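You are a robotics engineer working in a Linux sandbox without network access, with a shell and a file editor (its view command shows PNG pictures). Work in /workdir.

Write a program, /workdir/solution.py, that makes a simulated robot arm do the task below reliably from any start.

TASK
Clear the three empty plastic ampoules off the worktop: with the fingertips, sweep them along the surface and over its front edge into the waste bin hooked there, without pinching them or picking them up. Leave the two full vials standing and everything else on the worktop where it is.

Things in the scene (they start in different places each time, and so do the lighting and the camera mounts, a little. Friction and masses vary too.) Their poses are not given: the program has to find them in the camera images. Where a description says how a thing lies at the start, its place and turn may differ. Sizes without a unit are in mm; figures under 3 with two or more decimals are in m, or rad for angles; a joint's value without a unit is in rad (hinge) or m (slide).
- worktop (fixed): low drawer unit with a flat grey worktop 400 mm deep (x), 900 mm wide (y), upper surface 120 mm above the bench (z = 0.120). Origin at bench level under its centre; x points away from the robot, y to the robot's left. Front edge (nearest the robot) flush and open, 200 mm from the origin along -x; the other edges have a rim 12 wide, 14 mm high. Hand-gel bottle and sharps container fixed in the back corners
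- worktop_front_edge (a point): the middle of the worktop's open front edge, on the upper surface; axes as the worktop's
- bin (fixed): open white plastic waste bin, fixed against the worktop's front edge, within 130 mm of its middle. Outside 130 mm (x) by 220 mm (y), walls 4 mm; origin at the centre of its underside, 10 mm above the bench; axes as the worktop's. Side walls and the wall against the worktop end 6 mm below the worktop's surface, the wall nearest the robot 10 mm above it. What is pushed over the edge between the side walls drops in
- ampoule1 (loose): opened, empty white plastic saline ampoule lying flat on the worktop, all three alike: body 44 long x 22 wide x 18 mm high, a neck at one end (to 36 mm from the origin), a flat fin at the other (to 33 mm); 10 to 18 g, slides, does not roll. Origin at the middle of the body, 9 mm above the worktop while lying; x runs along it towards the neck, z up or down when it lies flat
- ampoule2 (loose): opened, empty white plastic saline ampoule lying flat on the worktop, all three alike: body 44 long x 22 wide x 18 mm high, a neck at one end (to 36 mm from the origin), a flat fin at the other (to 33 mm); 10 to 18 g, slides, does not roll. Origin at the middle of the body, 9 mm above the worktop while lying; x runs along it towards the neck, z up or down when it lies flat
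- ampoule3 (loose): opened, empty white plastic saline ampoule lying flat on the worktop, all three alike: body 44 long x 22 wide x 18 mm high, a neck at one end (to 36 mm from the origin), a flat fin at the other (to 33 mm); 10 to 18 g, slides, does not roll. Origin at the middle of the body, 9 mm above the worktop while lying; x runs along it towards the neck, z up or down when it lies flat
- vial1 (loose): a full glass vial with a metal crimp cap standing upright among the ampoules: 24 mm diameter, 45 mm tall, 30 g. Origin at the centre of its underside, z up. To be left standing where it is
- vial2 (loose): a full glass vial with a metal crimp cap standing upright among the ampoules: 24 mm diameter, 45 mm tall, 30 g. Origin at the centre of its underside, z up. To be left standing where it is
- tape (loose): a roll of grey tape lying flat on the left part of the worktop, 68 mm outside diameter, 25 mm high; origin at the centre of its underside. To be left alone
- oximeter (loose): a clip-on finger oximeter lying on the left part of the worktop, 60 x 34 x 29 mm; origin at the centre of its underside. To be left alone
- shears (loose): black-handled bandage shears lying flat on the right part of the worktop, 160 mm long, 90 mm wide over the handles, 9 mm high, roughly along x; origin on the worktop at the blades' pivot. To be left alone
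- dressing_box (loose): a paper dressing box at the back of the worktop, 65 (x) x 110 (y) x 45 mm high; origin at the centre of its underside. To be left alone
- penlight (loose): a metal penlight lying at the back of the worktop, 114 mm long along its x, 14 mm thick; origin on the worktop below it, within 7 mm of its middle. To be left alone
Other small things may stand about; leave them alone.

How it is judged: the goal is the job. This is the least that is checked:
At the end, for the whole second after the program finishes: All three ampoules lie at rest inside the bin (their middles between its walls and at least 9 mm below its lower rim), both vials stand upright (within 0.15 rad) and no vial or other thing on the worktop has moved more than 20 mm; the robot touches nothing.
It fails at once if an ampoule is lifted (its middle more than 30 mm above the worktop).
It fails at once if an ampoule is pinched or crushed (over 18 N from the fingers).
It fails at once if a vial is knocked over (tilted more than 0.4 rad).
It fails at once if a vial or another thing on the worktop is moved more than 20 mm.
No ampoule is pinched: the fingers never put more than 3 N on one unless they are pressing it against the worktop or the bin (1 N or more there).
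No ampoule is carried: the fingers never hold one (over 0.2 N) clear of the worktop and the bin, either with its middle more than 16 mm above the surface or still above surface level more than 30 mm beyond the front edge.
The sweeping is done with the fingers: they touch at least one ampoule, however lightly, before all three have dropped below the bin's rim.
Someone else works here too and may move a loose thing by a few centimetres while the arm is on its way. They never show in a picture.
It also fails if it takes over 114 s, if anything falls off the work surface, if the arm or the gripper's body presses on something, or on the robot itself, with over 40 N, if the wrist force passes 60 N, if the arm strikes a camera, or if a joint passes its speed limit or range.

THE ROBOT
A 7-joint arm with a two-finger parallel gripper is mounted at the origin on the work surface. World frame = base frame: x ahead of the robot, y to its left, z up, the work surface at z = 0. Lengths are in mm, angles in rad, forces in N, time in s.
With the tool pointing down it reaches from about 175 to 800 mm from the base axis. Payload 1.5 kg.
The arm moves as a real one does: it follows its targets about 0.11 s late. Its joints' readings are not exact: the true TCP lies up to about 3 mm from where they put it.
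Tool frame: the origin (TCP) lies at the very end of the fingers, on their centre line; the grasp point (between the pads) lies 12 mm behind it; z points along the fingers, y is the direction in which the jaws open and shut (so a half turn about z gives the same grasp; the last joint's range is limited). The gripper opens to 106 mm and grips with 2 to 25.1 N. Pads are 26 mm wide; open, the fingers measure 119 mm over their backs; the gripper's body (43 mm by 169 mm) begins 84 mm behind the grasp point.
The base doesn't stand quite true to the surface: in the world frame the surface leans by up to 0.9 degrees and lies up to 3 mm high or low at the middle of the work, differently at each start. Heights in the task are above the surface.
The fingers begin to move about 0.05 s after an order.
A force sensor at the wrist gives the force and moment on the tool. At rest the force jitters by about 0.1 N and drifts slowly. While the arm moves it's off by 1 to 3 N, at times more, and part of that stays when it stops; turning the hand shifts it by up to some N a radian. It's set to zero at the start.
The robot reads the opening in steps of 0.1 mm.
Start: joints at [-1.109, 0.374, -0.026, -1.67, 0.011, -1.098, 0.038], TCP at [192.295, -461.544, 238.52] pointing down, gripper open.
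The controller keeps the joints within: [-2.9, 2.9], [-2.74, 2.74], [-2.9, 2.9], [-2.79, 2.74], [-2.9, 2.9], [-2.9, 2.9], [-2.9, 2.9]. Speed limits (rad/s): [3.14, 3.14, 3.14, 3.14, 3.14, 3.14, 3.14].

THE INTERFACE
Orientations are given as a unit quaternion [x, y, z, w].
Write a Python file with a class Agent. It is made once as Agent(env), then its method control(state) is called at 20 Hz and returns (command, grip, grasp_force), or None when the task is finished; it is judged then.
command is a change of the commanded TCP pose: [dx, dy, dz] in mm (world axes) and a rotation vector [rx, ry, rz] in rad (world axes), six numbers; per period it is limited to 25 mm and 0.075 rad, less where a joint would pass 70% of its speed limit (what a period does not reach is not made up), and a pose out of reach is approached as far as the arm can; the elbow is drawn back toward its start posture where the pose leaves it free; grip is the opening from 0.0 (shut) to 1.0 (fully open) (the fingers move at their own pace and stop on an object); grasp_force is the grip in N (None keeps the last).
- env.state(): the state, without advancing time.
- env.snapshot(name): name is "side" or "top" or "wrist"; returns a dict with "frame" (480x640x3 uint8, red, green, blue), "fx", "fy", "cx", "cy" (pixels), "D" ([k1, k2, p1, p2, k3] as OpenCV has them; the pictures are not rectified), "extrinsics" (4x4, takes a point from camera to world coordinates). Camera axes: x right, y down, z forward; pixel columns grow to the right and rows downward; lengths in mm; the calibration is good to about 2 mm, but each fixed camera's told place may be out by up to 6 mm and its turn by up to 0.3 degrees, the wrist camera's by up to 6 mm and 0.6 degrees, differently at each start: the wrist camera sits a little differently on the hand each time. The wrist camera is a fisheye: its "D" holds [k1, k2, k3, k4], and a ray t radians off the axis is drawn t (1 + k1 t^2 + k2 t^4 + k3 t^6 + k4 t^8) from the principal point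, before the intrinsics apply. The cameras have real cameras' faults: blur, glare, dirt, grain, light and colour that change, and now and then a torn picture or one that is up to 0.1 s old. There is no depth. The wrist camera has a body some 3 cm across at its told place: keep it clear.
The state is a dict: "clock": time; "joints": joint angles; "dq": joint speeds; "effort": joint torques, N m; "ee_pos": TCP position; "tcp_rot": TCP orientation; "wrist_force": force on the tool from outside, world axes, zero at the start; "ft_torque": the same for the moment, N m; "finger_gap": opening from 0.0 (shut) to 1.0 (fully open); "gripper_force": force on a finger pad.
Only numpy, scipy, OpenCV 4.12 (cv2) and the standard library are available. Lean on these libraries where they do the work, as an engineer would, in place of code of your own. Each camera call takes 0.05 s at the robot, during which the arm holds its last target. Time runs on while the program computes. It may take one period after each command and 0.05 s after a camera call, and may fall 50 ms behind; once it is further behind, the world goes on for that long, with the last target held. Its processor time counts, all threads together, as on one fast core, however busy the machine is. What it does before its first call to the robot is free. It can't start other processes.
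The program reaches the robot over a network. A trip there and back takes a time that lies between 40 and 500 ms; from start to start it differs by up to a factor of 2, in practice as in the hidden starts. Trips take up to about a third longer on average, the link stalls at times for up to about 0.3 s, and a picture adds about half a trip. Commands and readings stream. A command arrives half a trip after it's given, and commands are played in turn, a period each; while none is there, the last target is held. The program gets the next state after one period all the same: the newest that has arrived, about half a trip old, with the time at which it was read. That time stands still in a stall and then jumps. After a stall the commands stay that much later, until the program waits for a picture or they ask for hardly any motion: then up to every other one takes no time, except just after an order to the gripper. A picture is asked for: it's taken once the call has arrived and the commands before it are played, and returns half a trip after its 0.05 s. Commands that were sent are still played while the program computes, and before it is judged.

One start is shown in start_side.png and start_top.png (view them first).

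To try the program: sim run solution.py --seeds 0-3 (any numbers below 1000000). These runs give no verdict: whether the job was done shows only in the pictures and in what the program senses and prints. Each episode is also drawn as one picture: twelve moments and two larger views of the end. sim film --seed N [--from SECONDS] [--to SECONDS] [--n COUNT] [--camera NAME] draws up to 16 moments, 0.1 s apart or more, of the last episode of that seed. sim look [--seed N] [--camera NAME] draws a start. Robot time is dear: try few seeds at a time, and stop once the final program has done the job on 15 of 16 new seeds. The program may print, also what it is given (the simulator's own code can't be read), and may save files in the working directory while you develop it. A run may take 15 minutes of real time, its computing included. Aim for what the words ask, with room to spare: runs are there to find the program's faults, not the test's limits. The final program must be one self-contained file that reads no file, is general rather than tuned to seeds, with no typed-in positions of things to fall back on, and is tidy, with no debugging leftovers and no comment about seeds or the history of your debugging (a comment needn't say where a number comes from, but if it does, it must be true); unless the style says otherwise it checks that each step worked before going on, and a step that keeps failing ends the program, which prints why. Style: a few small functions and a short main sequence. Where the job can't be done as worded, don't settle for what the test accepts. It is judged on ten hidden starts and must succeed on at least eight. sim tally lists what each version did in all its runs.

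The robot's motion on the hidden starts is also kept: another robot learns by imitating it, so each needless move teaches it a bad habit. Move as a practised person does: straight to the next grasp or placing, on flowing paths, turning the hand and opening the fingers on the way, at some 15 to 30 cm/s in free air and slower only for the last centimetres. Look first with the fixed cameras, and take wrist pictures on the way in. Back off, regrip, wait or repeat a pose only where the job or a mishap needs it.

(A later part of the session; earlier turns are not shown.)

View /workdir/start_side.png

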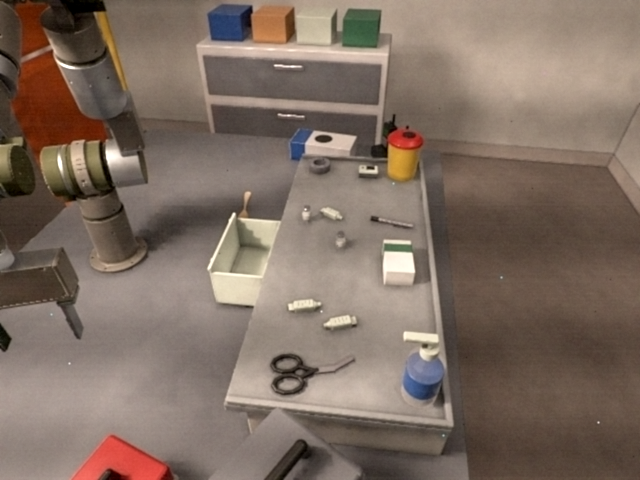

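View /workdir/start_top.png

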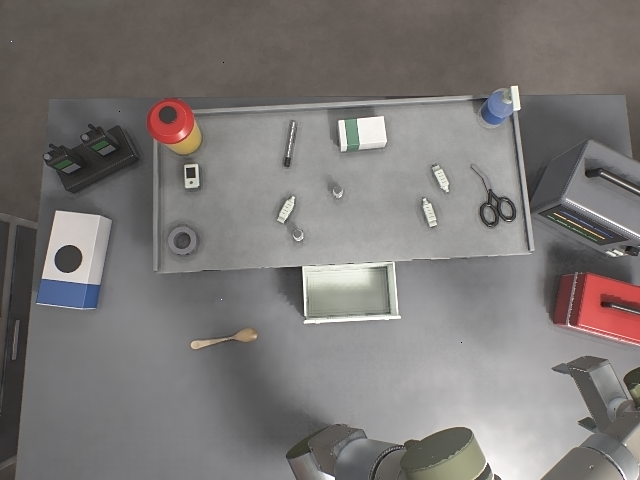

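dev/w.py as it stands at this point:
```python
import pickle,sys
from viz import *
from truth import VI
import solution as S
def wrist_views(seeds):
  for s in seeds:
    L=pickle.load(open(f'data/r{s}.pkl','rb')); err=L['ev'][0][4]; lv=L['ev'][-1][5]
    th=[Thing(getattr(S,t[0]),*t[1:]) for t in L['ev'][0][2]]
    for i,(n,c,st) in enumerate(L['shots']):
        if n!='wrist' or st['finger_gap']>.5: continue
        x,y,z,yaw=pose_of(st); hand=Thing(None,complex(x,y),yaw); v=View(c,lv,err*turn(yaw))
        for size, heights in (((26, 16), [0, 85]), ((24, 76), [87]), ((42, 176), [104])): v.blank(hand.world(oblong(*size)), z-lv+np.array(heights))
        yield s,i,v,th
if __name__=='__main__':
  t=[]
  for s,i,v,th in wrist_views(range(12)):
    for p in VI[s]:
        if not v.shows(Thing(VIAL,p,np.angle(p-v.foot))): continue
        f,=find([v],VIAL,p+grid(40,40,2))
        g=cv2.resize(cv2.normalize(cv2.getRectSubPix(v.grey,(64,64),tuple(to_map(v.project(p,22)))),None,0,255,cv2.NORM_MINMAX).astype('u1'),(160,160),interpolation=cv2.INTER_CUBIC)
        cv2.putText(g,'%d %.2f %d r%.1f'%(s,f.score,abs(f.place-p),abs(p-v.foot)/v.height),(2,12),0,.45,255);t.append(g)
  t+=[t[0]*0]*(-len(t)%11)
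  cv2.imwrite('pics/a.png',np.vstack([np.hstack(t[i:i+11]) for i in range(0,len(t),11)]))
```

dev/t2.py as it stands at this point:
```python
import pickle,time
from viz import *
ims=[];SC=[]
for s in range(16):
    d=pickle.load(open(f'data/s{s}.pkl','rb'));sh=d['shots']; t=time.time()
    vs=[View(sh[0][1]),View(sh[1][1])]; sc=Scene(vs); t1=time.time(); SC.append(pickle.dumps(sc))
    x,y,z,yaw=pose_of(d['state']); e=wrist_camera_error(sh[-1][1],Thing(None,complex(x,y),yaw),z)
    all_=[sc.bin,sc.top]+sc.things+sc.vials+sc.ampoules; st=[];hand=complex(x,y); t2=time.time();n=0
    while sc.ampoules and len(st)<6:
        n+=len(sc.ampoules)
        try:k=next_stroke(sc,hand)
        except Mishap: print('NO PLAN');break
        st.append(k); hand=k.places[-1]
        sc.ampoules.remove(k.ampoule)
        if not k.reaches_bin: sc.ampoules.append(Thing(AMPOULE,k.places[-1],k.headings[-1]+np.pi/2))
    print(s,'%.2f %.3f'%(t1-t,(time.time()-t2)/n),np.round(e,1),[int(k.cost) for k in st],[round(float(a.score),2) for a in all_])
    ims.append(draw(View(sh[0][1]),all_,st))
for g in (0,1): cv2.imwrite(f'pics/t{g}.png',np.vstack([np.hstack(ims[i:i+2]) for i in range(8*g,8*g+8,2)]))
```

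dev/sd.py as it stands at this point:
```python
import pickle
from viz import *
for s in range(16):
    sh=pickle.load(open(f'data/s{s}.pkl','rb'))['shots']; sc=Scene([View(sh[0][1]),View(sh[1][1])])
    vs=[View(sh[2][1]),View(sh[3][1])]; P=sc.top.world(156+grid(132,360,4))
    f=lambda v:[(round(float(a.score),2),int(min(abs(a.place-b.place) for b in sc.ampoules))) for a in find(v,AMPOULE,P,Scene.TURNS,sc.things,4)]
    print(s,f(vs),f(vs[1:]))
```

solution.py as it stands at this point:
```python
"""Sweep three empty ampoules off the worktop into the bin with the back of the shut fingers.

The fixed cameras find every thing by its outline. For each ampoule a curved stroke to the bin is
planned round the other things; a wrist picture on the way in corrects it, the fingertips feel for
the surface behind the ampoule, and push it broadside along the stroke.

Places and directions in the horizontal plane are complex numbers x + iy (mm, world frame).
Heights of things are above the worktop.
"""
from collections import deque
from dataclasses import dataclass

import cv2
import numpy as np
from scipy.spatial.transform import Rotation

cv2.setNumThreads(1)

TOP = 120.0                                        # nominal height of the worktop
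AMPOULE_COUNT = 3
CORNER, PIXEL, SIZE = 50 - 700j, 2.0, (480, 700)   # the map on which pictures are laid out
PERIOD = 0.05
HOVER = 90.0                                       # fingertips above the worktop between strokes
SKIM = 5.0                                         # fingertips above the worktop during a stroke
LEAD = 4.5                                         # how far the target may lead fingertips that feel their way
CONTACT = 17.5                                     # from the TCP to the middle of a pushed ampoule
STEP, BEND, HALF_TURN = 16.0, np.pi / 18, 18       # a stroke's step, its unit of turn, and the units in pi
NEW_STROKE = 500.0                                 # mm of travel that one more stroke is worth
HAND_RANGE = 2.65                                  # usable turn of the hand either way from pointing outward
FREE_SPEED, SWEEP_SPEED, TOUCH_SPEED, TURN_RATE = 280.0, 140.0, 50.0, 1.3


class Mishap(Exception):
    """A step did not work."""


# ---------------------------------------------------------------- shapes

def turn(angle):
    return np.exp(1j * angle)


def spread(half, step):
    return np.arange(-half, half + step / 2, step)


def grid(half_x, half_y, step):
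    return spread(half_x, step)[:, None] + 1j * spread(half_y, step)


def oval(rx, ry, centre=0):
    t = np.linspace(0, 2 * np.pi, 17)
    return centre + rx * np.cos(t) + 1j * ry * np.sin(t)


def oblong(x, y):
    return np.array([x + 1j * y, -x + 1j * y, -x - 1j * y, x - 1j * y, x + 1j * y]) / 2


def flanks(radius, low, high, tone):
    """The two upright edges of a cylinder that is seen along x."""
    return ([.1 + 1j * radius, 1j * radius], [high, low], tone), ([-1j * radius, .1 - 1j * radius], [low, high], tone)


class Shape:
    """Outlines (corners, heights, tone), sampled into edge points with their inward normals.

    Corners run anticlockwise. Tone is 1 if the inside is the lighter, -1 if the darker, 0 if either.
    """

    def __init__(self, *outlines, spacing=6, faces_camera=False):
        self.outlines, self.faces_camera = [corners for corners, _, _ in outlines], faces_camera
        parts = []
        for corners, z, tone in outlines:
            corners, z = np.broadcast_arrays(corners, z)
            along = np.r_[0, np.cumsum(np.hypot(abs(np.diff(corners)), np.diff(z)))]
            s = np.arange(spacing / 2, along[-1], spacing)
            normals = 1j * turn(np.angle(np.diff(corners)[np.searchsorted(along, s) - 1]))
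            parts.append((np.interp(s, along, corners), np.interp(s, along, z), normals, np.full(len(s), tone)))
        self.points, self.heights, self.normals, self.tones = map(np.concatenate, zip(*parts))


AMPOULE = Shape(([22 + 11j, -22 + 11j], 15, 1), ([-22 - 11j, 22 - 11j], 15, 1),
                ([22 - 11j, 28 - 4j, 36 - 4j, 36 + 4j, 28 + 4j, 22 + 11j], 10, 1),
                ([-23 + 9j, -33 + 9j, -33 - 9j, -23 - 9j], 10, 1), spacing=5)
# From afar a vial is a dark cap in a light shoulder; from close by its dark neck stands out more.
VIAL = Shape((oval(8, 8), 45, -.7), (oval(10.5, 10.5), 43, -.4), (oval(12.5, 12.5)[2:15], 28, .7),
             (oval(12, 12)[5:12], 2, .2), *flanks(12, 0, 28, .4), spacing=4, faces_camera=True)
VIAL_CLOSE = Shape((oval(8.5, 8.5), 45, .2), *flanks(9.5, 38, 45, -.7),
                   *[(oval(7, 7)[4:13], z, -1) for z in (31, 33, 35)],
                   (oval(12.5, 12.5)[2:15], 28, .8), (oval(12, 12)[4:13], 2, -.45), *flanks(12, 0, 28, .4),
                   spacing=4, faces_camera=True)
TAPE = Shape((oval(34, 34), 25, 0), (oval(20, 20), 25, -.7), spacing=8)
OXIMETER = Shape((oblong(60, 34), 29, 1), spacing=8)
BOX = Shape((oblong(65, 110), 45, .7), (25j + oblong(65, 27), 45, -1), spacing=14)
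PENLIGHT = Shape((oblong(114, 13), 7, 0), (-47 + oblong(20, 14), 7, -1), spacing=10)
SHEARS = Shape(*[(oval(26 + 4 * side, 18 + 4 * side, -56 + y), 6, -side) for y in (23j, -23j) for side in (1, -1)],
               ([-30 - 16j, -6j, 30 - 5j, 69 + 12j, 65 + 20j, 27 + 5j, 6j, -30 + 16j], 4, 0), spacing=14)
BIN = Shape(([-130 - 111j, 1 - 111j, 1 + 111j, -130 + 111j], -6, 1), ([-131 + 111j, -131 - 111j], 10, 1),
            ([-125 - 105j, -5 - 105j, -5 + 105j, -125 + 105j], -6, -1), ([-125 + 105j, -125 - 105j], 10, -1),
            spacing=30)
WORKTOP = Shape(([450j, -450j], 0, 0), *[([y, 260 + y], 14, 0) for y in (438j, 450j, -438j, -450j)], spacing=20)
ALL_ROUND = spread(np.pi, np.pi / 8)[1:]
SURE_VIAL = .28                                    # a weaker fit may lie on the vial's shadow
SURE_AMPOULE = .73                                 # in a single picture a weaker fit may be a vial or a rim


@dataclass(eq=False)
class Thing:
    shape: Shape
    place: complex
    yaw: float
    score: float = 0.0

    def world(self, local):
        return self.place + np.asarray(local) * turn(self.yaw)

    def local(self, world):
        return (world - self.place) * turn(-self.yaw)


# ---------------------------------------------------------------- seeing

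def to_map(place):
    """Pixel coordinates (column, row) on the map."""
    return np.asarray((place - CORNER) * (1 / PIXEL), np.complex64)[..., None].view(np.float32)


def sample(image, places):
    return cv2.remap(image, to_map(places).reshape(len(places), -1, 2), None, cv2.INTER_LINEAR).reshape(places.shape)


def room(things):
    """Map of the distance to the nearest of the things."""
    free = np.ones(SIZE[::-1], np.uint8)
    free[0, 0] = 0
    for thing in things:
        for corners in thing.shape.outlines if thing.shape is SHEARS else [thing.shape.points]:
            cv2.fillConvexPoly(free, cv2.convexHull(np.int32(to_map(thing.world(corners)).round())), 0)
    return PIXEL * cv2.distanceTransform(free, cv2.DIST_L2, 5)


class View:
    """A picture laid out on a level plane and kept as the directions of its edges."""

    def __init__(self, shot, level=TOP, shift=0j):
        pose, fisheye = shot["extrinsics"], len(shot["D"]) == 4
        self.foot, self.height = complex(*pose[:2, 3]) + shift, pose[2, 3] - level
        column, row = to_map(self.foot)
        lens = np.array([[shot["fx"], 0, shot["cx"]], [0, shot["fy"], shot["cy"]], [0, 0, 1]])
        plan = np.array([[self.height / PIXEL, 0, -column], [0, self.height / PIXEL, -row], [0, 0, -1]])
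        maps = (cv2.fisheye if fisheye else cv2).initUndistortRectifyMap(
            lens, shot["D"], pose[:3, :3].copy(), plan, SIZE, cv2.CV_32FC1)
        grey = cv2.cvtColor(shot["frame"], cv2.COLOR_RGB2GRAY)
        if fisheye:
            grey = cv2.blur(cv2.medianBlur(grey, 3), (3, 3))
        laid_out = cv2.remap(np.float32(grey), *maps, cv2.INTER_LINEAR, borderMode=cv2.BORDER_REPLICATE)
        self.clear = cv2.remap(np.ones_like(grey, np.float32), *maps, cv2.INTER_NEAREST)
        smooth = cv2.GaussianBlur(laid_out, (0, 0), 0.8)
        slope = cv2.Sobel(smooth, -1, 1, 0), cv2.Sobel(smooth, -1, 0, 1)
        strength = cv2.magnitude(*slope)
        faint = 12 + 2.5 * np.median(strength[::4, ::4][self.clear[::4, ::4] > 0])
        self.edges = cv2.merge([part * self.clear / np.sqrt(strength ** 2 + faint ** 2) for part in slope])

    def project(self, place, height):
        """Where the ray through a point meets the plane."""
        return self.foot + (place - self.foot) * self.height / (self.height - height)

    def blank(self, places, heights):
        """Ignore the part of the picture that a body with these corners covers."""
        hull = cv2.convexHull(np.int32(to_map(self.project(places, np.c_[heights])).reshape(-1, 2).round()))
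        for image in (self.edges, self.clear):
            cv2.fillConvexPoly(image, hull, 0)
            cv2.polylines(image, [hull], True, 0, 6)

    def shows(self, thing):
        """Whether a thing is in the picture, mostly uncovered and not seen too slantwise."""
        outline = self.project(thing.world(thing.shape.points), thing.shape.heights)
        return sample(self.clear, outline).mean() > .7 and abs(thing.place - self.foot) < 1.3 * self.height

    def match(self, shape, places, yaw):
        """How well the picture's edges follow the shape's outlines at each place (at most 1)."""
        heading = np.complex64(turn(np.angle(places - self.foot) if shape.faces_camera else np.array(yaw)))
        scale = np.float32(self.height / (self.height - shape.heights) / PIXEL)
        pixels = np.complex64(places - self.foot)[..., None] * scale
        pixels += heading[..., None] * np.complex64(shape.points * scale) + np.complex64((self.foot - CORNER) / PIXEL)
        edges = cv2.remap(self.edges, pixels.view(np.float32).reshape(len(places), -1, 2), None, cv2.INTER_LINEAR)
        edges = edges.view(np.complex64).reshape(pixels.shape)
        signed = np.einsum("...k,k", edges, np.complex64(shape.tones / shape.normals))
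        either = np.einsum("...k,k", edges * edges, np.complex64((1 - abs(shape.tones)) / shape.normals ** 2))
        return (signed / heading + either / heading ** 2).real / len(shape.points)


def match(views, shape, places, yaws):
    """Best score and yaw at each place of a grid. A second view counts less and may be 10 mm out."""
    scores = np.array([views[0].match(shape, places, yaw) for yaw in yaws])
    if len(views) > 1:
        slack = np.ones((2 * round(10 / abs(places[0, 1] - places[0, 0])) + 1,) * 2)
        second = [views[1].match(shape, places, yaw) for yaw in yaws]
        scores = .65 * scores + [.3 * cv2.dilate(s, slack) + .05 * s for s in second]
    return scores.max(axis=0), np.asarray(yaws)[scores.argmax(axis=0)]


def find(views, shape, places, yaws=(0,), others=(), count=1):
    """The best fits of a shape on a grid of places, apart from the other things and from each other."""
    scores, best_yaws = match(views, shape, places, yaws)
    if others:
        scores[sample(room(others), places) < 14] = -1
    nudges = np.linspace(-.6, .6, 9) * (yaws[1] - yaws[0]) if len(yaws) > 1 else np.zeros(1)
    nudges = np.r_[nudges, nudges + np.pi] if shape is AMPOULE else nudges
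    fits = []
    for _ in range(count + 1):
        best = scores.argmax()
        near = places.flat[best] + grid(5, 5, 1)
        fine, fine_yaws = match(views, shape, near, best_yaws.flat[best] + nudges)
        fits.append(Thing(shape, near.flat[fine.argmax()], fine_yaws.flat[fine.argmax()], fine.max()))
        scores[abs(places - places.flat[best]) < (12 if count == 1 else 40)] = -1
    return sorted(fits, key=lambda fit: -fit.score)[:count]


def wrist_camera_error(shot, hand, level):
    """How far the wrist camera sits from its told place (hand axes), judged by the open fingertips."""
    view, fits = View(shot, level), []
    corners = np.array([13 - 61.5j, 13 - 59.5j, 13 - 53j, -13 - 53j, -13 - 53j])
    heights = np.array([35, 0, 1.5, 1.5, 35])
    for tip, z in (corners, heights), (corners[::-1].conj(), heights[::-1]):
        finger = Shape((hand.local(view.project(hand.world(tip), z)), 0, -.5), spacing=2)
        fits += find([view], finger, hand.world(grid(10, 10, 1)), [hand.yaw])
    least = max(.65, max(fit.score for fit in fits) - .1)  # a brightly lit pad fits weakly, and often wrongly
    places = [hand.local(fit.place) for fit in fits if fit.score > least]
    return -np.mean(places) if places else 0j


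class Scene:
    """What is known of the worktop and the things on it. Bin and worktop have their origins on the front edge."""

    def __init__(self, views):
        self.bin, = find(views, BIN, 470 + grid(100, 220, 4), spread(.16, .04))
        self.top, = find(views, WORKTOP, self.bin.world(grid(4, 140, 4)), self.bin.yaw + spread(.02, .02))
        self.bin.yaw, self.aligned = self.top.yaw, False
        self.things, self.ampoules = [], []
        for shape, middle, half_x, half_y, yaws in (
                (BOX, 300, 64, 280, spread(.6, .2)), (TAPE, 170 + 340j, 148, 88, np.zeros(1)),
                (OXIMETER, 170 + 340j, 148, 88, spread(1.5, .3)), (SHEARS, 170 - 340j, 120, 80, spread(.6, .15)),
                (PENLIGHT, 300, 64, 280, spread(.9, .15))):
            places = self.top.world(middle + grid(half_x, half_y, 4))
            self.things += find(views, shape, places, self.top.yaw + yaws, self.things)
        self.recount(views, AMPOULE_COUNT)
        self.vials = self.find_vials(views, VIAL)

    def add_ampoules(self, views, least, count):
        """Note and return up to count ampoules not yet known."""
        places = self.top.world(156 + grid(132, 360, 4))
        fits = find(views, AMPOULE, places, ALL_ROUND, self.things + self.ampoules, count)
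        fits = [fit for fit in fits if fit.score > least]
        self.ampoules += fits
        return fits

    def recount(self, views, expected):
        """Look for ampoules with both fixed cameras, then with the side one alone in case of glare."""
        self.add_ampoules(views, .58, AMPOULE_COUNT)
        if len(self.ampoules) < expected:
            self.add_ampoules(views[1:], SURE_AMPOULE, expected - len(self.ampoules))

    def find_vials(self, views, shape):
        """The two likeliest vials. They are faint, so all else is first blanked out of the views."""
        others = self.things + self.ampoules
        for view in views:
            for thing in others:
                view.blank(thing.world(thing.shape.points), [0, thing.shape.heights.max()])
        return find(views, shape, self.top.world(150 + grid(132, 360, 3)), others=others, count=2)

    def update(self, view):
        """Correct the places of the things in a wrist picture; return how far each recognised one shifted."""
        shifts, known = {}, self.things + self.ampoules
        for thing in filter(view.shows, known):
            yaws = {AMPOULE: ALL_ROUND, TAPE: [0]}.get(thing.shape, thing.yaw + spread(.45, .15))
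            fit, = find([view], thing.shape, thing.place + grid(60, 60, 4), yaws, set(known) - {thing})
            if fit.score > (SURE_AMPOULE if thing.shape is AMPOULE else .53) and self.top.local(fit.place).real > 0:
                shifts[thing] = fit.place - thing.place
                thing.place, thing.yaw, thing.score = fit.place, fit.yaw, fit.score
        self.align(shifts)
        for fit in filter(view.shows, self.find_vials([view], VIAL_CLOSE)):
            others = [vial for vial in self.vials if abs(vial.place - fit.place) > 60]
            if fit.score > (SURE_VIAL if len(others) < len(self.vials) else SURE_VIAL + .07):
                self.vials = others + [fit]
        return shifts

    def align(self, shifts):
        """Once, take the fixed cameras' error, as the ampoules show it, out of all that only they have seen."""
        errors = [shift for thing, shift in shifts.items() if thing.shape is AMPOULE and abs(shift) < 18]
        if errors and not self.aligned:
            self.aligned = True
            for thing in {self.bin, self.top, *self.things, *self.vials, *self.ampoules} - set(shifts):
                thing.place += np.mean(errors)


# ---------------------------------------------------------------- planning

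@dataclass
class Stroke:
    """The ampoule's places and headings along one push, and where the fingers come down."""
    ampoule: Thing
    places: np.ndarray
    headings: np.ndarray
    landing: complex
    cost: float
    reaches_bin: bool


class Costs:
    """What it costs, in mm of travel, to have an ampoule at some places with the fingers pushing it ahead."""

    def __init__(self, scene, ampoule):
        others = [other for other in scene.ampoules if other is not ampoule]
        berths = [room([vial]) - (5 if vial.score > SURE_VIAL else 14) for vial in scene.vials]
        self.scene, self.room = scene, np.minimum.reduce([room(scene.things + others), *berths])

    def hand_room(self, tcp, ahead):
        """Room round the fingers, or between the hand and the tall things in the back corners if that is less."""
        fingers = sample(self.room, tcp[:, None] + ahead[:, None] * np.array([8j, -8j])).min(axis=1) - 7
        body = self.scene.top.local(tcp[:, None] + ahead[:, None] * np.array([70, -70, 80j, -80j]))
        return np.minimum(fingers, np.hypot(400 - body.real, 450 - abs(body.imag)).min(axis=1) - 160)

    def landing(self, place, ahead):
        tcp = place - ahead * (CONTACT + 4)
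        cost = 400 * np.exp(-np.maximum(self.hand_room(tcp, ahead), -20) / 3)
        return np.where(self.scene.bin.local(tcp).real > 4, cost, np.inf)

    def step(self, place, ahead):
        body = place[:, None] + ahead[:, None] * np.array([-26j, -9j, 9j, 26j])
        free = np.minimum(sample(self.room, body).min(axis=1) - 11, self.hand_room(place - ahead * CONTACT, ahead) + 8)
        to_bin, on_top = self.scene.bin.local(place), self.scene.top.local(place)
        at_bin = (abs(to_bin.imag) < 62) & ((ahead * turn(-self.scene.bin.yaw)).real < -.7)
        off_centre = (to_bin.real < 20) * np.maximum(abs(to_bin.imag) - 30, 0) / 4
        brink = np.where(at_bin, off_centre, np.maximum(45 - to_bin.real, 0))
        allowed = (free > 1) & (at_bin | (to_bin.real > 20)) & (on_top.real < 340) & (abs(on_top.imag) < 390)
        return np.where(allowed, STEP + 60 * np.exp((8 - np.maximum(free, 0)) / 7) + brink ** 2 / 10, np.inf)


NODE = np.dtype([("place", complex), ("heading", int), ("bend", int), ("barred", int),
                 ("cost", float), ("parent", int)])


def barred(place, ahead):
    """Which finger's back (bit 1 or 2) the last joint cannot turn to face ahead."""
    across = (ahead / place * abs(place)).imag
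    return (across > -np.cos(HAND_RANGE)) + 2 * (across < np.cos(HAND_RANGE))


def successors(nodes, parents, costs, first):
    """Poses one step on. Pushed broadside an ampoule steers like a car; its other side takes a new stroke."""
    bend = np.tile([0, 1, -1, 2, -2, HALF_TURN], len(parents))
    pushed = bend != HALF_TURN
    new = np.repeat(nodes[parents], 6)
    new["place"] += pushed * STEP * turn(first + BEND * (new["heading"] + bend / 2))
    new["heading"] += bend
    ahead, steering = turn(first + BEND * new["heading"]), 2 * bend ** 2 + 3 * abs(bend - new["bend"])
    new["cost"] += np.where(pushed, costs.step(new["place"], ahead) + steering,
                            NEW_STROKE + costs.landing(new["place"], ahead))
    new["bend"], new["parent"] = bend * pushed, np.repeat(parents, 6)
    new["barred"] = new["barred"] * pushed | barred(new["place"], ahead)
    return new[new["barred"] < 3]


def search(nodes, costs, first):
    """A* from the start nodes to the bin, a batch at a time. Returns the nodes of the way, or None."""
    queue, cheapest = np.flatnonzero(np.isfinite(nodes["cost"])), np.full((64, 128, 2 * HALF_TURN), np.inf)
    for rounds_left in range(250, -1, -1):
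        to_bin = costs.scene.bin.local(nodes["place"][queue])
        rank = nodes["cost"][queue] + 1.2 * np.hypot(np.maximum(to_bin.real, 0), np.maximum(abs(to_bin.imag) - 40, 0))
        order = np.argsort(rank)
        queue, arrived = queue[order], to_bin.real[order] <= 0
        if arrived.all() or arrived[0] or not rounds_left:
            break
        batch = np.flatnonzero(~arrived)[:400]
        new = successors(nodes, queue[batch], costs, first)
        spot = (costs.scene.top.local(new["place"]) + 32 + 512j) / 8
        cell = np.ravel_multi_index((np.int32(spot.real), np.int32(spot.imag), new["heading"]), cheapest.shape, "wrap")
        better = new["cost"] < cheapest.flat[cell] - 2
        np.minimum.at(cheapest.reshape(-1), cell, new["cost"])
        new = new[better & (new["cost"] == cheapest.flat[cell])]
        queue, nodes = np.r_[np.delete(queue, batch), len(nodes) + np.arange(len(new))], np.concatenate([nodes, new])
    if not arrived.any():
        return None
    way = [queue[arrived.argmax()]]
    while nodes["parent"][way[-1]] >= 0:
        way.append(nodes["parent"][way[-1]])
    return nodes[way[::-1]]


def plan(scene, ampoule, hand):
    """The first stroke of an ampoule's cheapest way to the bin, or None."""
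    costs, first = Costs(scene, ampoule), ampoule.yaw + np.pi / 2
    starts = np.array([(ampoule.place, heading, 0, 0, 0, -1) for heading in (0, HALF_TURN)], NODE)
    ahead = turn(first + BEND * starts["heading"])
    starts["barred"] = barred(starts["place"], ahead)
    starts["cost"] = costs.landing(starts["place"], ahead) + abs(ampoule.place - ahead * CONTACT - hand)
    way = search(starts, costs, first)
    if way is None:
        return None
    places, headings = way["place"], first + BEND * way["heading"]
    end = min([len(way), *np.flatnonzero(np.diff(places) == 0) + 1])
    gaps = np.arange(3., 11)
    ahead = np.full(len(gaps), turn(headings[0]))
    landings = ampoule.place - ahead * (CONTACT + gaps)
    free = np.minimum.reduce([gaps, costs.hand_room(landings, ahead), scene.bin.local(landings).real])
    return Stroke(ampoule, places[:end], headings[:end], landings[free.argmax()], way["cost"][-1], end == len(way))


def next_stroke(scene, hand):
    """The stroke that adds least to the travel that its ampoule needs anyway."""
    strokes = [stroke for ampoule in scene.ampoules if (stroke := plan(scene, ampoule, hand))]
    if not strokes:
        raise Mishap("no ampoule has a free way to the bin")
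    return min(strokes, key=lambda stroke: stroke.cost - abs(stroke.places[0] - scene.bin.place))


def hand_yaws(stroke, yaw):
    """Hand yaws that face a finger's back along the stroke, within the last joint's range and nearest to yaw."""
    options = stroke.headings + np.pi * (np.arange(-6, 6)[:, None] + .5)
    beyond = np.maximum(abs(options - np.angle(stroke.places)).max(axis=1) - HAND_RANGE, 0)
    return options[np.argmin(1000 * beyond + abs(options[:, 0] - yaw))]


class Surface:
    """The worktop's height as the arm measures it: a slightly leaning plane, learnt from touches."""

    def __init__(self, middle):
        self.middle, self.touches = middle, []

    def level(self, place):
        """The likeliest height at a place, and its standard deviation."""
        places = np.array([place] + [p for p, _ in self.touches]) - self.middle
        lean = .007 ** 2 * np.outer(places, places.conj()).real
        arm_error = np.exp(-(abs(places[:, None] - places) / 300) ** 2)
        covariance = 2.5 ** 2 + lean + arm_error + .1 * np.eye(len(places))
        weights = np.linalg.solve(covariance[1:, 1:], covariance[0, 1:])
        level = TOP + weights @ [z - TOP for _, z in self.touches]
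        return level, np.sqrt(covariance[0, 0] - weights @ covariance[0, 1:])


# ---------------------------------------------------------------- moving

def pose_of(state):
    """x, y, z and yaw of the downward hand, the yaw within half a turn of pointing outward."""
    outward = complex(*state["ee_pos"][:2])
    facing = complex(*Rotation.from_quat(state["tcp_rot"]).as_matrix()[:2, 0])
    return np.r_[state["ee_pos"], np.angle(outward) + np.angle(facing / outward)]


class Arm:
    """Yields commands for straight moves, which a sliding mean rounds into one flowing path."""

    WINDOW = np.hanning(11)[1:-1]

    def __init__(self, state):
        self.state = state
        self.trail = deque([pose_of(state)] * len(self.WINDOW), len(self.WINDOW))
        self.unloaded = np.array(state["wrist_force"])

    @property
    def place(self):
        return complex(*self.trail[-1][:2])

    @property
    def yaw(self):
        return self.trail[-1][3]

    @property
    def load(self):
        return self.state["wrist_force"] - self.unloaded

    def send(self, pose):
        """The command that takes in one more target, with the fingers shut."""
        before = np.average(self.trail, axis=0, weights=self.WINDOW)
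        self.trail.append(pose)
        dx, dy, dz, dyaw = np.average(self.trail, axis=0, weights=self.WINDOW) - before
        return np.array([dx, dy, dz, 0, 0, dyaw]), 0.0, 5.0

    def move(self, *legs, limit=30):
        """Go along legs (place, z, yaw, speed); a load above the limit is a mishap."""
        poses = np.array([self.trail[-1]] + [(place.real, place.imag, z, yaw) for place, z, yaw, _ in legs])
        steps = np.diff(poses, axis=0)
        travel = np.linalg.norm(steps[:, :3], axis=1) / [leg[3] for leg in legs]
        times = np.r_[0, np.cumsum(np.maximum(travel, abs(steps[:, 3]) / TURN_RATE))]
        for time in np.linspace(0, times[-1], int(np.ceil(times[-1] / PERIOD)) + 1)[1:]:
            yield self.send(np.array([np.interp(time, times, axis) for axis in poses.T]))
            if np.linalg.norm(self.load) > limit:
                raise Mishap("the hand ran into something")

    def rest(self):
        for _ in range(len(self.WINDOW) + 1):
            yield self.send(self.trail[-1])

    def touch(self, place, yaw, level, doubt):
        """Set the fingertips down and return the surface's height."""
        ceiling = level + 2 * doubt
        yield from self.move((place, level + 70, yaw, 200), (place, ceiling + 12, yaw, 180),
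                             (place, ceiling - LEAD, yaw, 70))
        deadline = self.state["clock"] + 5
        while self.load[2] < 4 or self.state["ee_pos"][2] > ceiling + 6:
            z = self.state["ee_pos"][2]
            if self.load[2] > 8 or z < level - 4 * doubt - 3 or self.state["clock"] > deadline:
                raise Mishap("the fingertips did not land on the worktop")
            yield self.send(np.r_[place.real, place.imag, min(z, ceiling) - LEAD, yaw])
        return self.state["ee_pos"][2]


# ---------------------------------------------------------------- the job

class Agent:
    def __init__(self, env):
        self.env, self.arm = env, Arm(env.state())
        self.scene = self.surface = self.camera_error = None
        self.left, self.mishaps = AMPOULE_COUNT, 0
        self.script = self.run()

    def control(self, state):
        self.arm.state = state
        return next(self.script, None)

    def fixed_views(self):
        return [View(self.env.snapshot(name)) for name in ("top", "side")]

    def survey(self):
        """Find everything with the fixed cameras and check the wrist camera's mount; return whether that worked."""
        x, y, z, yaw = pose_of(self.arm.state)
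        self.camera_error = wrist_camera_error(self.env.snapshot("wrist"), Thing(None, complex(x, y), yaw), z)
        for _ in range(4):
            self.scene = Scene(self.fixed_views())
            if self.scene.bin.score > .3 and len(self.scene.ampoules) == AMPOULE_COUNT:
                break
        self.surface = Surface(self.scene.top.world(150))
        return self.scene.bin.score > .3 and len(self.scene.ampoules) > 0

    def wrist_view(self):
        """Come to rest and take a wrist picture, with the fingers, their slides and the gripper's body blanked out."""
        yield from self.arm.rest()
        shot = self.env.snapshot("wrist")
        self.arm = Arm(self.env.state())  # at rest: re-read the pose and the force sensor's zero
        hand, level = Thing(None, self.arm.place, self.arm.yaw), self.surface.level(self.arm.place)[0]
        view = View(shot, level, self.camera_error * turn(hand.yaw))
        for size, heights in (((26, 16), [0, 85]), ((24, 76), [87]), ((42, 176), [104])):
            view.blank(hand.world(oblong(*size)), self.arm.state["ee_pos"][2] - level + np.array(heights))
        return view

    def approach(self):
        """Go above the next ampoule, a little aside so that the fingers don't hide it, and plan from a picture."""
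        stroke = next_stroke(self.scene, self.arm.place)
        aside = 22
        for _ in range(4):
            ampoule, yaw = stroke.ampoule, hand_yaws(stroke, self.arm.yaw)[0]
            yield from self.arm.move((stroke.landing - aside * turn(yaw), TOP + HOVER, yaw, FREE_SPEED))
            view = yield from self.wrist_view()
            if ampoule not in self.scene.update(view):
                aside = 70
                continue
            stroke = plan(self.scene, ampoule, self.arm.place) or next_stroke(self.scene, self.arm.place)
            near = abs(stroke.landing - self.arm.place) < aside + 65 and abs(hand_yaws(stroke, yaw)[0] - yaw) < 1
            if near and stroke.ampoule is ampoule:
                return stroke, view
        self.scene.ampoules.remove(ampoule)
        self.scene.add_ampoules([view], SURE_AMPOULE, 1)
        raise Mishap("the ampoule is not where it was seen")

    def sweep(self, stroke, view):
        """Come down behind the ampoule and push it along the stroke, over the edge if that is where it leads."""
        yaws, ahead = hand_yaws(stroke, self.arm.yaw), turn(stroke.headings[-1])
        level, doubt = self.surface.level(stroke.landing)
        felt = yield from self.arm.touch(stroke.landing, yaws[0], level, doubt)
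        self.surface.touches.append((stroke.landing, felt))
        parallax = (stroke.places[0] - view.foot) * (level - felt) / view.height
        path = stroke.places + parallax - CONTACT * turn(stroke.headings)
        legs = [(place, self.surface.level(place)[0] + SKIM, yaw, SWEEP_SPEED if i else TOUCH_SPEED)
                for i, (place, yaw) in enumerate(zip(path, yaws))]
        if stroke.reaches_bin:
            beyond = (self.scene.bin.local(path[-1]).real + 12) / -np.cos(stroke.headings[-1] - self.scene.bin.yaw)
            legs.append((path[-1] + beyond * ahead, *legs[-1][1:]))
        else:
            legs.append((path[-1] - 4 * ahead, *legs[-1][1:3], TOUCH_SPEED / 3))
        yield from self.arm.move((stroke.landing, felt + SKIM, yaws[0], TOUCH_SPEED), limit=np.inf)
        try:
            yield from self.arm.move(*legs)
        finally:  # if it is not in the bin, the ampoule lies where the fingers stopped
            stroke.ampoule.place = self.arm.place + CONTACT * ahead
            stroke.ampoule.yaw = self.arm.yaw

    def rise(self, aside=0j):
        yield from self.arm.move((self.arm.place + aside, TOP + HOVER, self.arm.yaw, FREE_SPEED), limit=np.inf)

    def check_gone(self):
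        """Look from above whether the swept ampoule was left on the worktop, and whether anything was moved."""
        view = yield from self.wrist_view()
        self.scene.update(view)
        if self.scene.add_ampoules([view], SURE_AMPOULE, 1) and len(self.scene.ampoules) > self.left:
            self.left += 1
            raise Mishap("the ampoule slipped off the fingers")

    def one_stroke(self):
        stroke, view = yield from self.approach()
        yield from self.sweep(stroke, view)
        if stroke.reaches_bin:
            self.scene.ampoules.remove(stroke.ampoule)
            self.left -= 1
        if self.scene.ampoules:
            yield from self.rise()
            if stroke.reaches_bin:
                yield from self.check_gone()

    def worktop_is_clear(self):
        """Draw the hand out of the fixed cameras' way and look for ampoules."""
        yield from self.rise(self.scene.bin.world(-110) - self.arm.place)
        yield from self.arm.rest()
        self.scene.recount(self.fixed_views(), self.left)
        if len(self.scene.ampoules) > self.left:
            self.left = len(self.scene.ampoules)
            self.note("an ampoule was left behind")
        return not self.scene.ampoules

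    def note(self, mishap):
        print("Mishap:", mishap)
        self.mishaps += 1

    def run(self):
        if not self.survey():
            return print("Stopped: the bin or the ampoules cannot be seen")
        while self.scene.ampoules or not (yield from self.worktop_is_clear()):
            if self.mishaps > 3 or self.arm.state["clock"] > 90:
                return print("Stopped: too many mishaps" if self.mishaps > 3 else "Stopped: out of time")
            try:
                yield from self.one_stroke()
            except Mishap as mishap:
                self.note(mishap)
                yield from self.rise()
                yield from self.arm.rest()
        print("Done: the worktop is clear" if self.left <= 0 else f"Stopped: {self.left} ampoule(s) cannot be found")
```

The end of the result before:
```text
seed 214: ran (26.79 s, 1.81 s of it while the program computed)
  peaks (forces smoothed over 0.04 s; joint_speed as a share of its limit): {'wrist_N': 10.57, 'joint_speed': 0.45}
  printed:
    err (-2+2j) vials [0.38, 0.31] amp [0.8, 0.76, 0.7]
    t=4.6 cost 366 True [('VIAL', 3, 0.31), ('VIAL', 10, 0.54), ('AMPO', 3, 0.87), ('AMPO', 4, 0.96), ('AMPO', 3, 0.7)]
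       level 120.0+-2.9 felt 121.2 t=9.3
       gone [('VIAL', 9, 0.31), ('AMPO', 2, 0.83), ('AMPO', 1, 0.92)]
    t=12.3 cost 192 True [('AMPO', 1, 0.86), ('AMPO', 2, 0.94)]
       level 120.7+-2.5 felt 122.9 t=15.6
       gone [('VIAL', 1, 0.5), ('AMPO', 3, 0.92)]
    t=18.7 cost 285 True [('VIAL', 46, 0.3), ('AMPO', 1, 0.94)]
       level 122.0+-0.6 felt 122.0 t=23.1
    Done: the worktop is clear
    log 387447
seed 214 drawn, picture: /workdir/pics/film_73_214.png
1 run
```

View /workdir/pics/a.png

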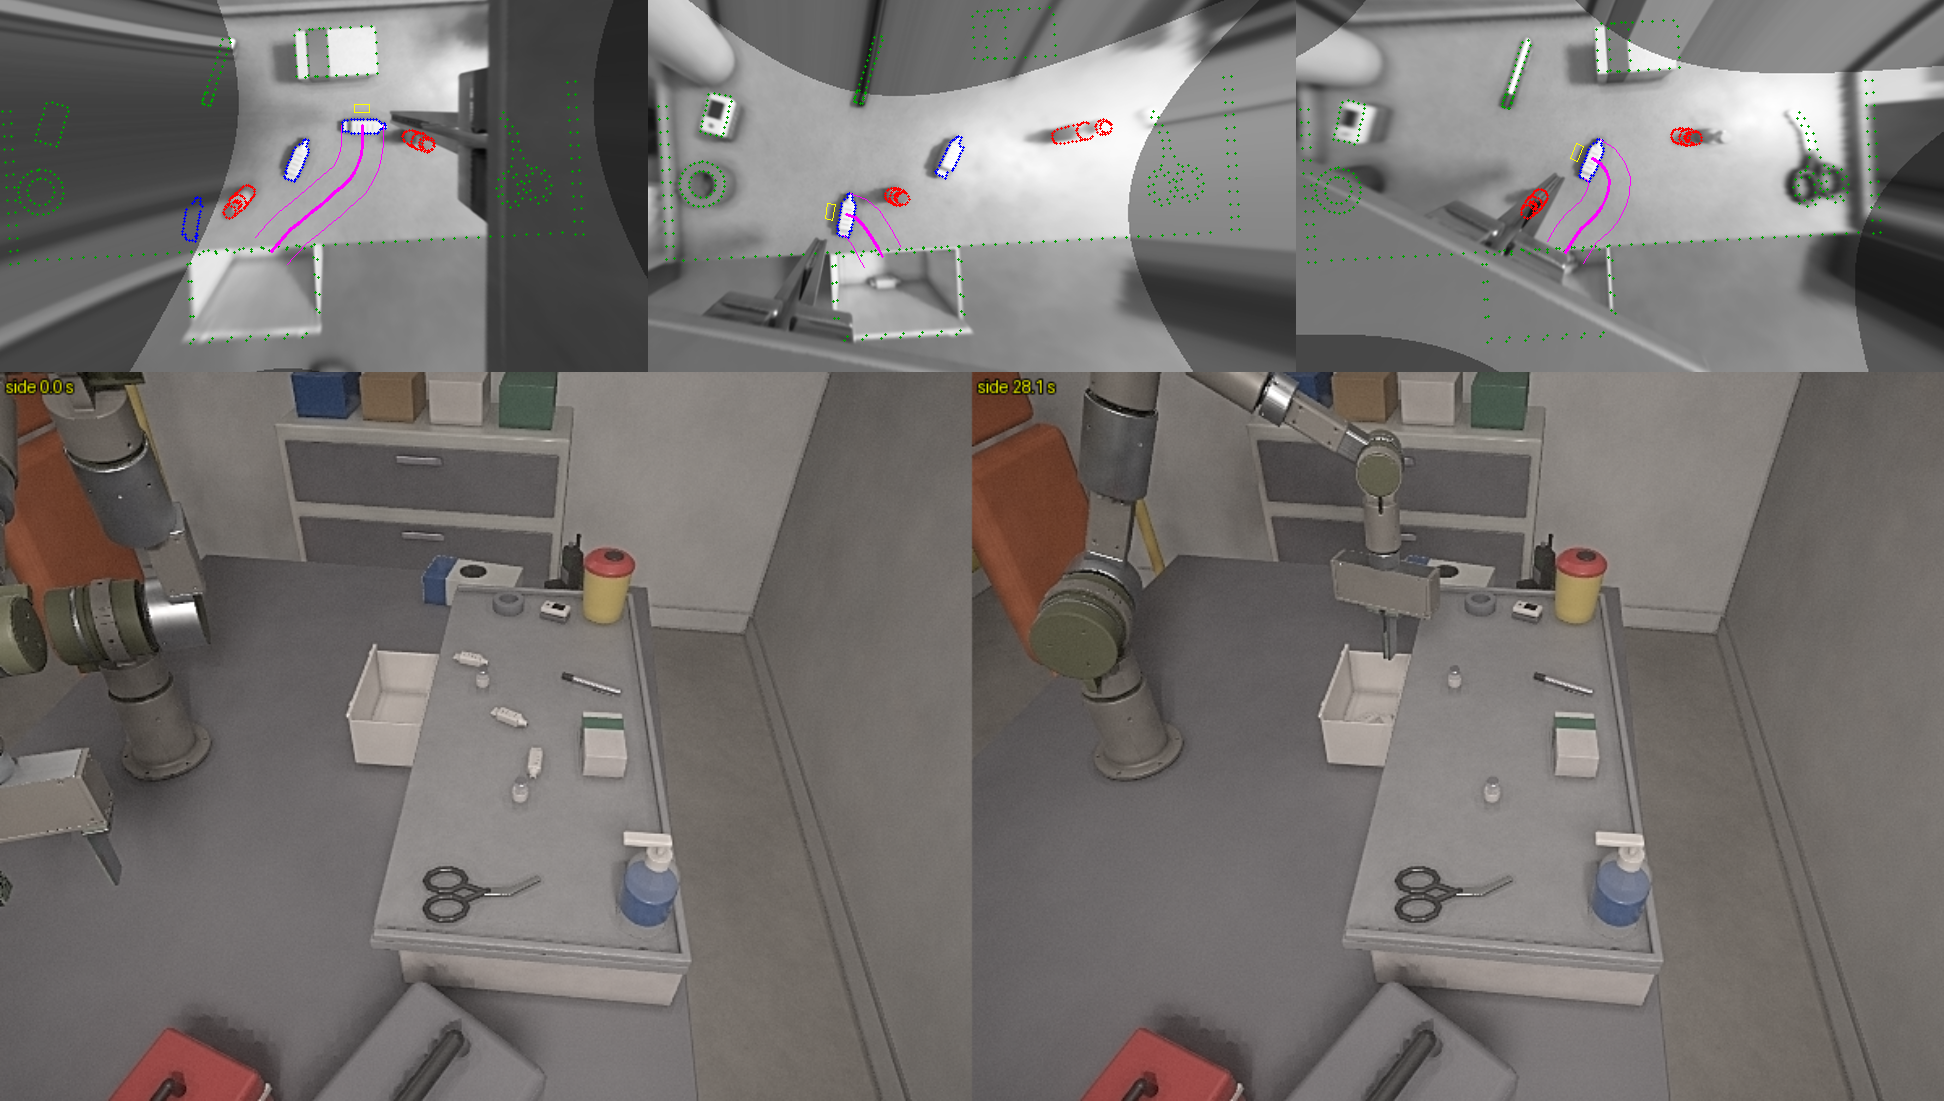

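```bash
cd /workdir; cat > dev/w5.py <<'E'
from w import *
import copy
F=[];W=[];last=None
for s,i,v,th in wrist_views(list(range(16))+[214]):
    if s!=last:
        sc=Scene.__new__(Scene); th=[copy.copy(t) for t in th]; sc.bin,sc.top=th[:2]; sc.aligned=False; sc.things=th[2:7]; sc.vials=th[7:9]; sc.ampoules=th[9:]
        if s>=12 and s<16: sc.ampoules=[]; L=pickle.load(open(f'data/s{s}.pkl','rb'))['shots']; sc.recount([View(L[0][1]),View(L[1][1])],3)
        true=VI[s] if s<16 else [t.place for t in sc.vials]; last=s
    sc.update(v)
    W.append((round(max(min(abs(t.place-p) for t in sc.vials) for p in true)),s,len(sc.vials)))
    for f in sc.add_ampoules([v],-1,1):
        sc.ampoules.remove(f); F.append((round(float(f.score),2),s,round(min(abs(f.place-p) for p in true)),bool(v.shows(f))))
print('phantoms (score, seed, mm from a vial, in view)',sorted(F)[::-1][:7]); print('vial error',sorted(W)[::-1][:14],'max count',max(w[2] for w in W))
E
python3 dev/w5.py; python3 - <<'E'
s=open('solution.py').read()
def R(a,b):
    global s
    assert s.count(a)==1,a
    s=s.replace(a,b)
R('''        others = self.things + self.ampoules
        for view in views:
            for thing in others:
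                view.blank(thing.world(thing.shape.points), [0, thing.shape.heights.max()])
''','''        others = self.things + self.ampoules
        for view in views:
            view.hide(others)
''')
R('''    def shows(self''','''    def hide(self, things):
        for thing in things:
            self.blank(thing.world(thing.shape.points), [0, thing.shape.heights.max()])

    def shows(self''')
R('''        for fit in filter(view.shows, self.find_vials([view], VIAL_CLOSE)):
            others = [vial for vial in self.vials if abs(vial.place - fit.place) > 60]
            if fit.score > (SURE_VIAL if len(others) < len(self.vials) else SURE_VIAL + .07):
                self.vials = others + [fit]
        return shifts
''','''        for fit in filter(view.shows, self.find_vials([view], VIAL_CLOSE)):
            self.note_vial(fit)
        view.hide(self.vials)  # seen slantwise, a vial can pass for an ampoule
        return shifts

    def note_vial(self, fit):
        """A sure fit replaces any vial near it. A fair one only corrects a vial slightly, or is kept beside it."""
        sure = fit.score > SURE_VIAL
        if sure or fit.score > FAIR_VIAL and any(abs(vial.place - fit.place) < 60 for vial in self.vials):
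            self.vials = [vial for vial in self.vials if abs(vial.place - fit.place) > (60 if sure else 12)] + [fit]
''')
R("vial.score > SURE_VIAL else","vial.score > FAIR_VIAL else")
R("SURE_VIAL = .28                                    # a weaker fit may lie on the vial's shadow","FAIR_VIAL, SURE_VIAL = .28, .36                    # the weaker a fit, the likelier it lies on the vial's shadow")
R('''        raise Mishap("no ampoule has a free way''','''        scene.ampoules.clear()  # so that they are looked for afresh
        raise Mishap("no ampoule has a free way''')
open('solution.py','w').write(s)
E
python3 dev/w5.py; awk 'length>120' solution.py
```

```text
phantoms (score, seed, mm from a vial, in view) [(0.82, 13, 296, False), (0.67, 0, 17, True), (0.66, 5, 208, True), (0.65, 10, 198, False), (0.65, 7, 18, False), (0.61, 214, 191, True), (0.61, 15, 180, True)]
vial error [(122, 11, 2), (30, 14, 2), (30, 3, 2), (30, 3, 2), (30, 3, 2), (30, 3, 2), (13, 0, 2), (12, 14, 2), (12, 1, 2), (12, 1, 2), (11, 214, 2), (11, 14, 2), (11, 0, 2), (10, 15, 2)] max count 3
phantoms (score, seed, mm from a vial, in view) [(0.82, 13, 296, False), (0.66, 5, 208, True), (0.65, 10, 198, False), (0.61, 214, 191, True), (0.61, 15, 180, True), (0.6, 15, 183, True), (0.58, 15, 184, True)]
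vial error [(122, 11, 2), (30, 14, 2), (30, 3, 2), (30, 3, 2), (30, 3, 2), (30, 3, 2), (13, 0, 2), (12, 14, 2), (12, 1, 2), (12, 1, 2), (11, 214, 2), (11, 14, 2), (11, 0, 2), (10, 15, 2)] max count 3
```

```bash
cd /workdir; python3 - <<'E'
s=open('solution.py').read()
def R(a,b):
    global s
    assert s.count(a)==1,a
    s=s.replace(a,b)
R("        column, row = to_map","        self.reach = 1.3 * self.height if fisheye else np.inf\n        column, row = to_map")
R("abs(thing.place - self.foot) < 1.3 * self.height","abs(thing.place - self.foot) < self.reach")
R("if fit.score > least]\n        self.ampoules","if fit.score > least and views[0].shows(fit)]\n        self.ampoules")
open('solution.py','w').write(s)
E
python3 dev/w5.py | head -1; python3 dev/t2.py | cut -c1-48 | tail -6; sim run solution.py --seeds 300-307 | grep -v drawn
```

```text
phantoms (score, seed, mm from a vial, in view) [(0.66, 5, 208, True), (0.61, 214, 191, True), (0.61, 15, 180, True), (0.6, 15, 183, True), (0.58, 15, 184, True), (0.58, 9, 113, True), (0.57, 2, 252, True)]
10 1.61 0.093 (3.5-3.3j) [642, 415, 462] [0.67, 
11 1.64 0.097 (5+2j) [805, 306, 699] [0.47, 0.64
12 1.45 0.146 (1-2j) [707, 534, 916] [0.71, 0.82
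13 1.37 0.104 (3+2j) [1066, 501, 578] [0.62, 0.7
14 1.79 0.170 (6+1j) [1036, 880, 790] [0.53, 0.8
15 1.83 0.253 (2-7j) [760, 752, 701] [0.77, 0.84
seed 300: ran (36.09 s, 1.38 s of it while the program computed)
  peaks (forces smoothed over 0.04 s; joint_speed as a share of its limit): {'wrist_N': 18.69, 'joint_speed': 0.46}
  printed:
    Done: the worktop is clear
seed 301: ran (30.97 s, 1.43 s of it while the program computed)
  peaks (forces smoothed over 0.04 s; joint_speed as a share of its limit): {'wrist_N': 10.93, 'joint_speed': 0.38}
  printed:
    Done: the worktop is clear
seed 302: ran (29.62 s, 1.2 s of it while the program computed)
  peaks (forces smoothed over 0.04 s; joint_speed as a share of its limit): {'wrist_N': 15.9, 'joint_speed': 0.48}
  printed:
    Done: the worktop is clear
seed 303: ran (32.47 s, 1.35 s of it while the program computed)
  peaks (forces smoothed over 0.04 s; joint_speed as a share of its limit): {'wrist_N': 13.59, 'joint_speed': 0.47}
  printed:
    Done: the worktop is clear
seed 304: ran (30.81 s, 1.27 s of it while the program computed)
  peaks (forces smoothed over 0.04 s; joint_speed as a share of its limit): {'wrist_N': 22.23, 'joint_speed': 0.41}
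  printed:
    Done: the worktop is clear
seed 305: ran (29.69 s, 1.5 s of it while the program computed)
  peaks (forces smoothed over 0.04 s; joint_speed as a share of its limit): {'wrist_N': 10.09, 'joint_speed': 0.42}
  printed:
    Done: the worktop is clear
seed 306: ran (31.87 s, 1.6 s of it while the program computed)
  peaks (forces smoothed over 0.04 s; joint_speed as a share of its limit): {'wrist_N': 21.86, 'joint_speed': 0.4}
  printed:
    Done: the worktop is clear
seed 307: ran (27.14 s, 1.46 s of it while the program computed)
  peaks (forces smoothed over 0.04 s; joint_speed as a share of its limit): {'wrist_N': 16.5, 'joint_speed': 0.42}
  printed:
    Done: the worktop is clear
8 run
```

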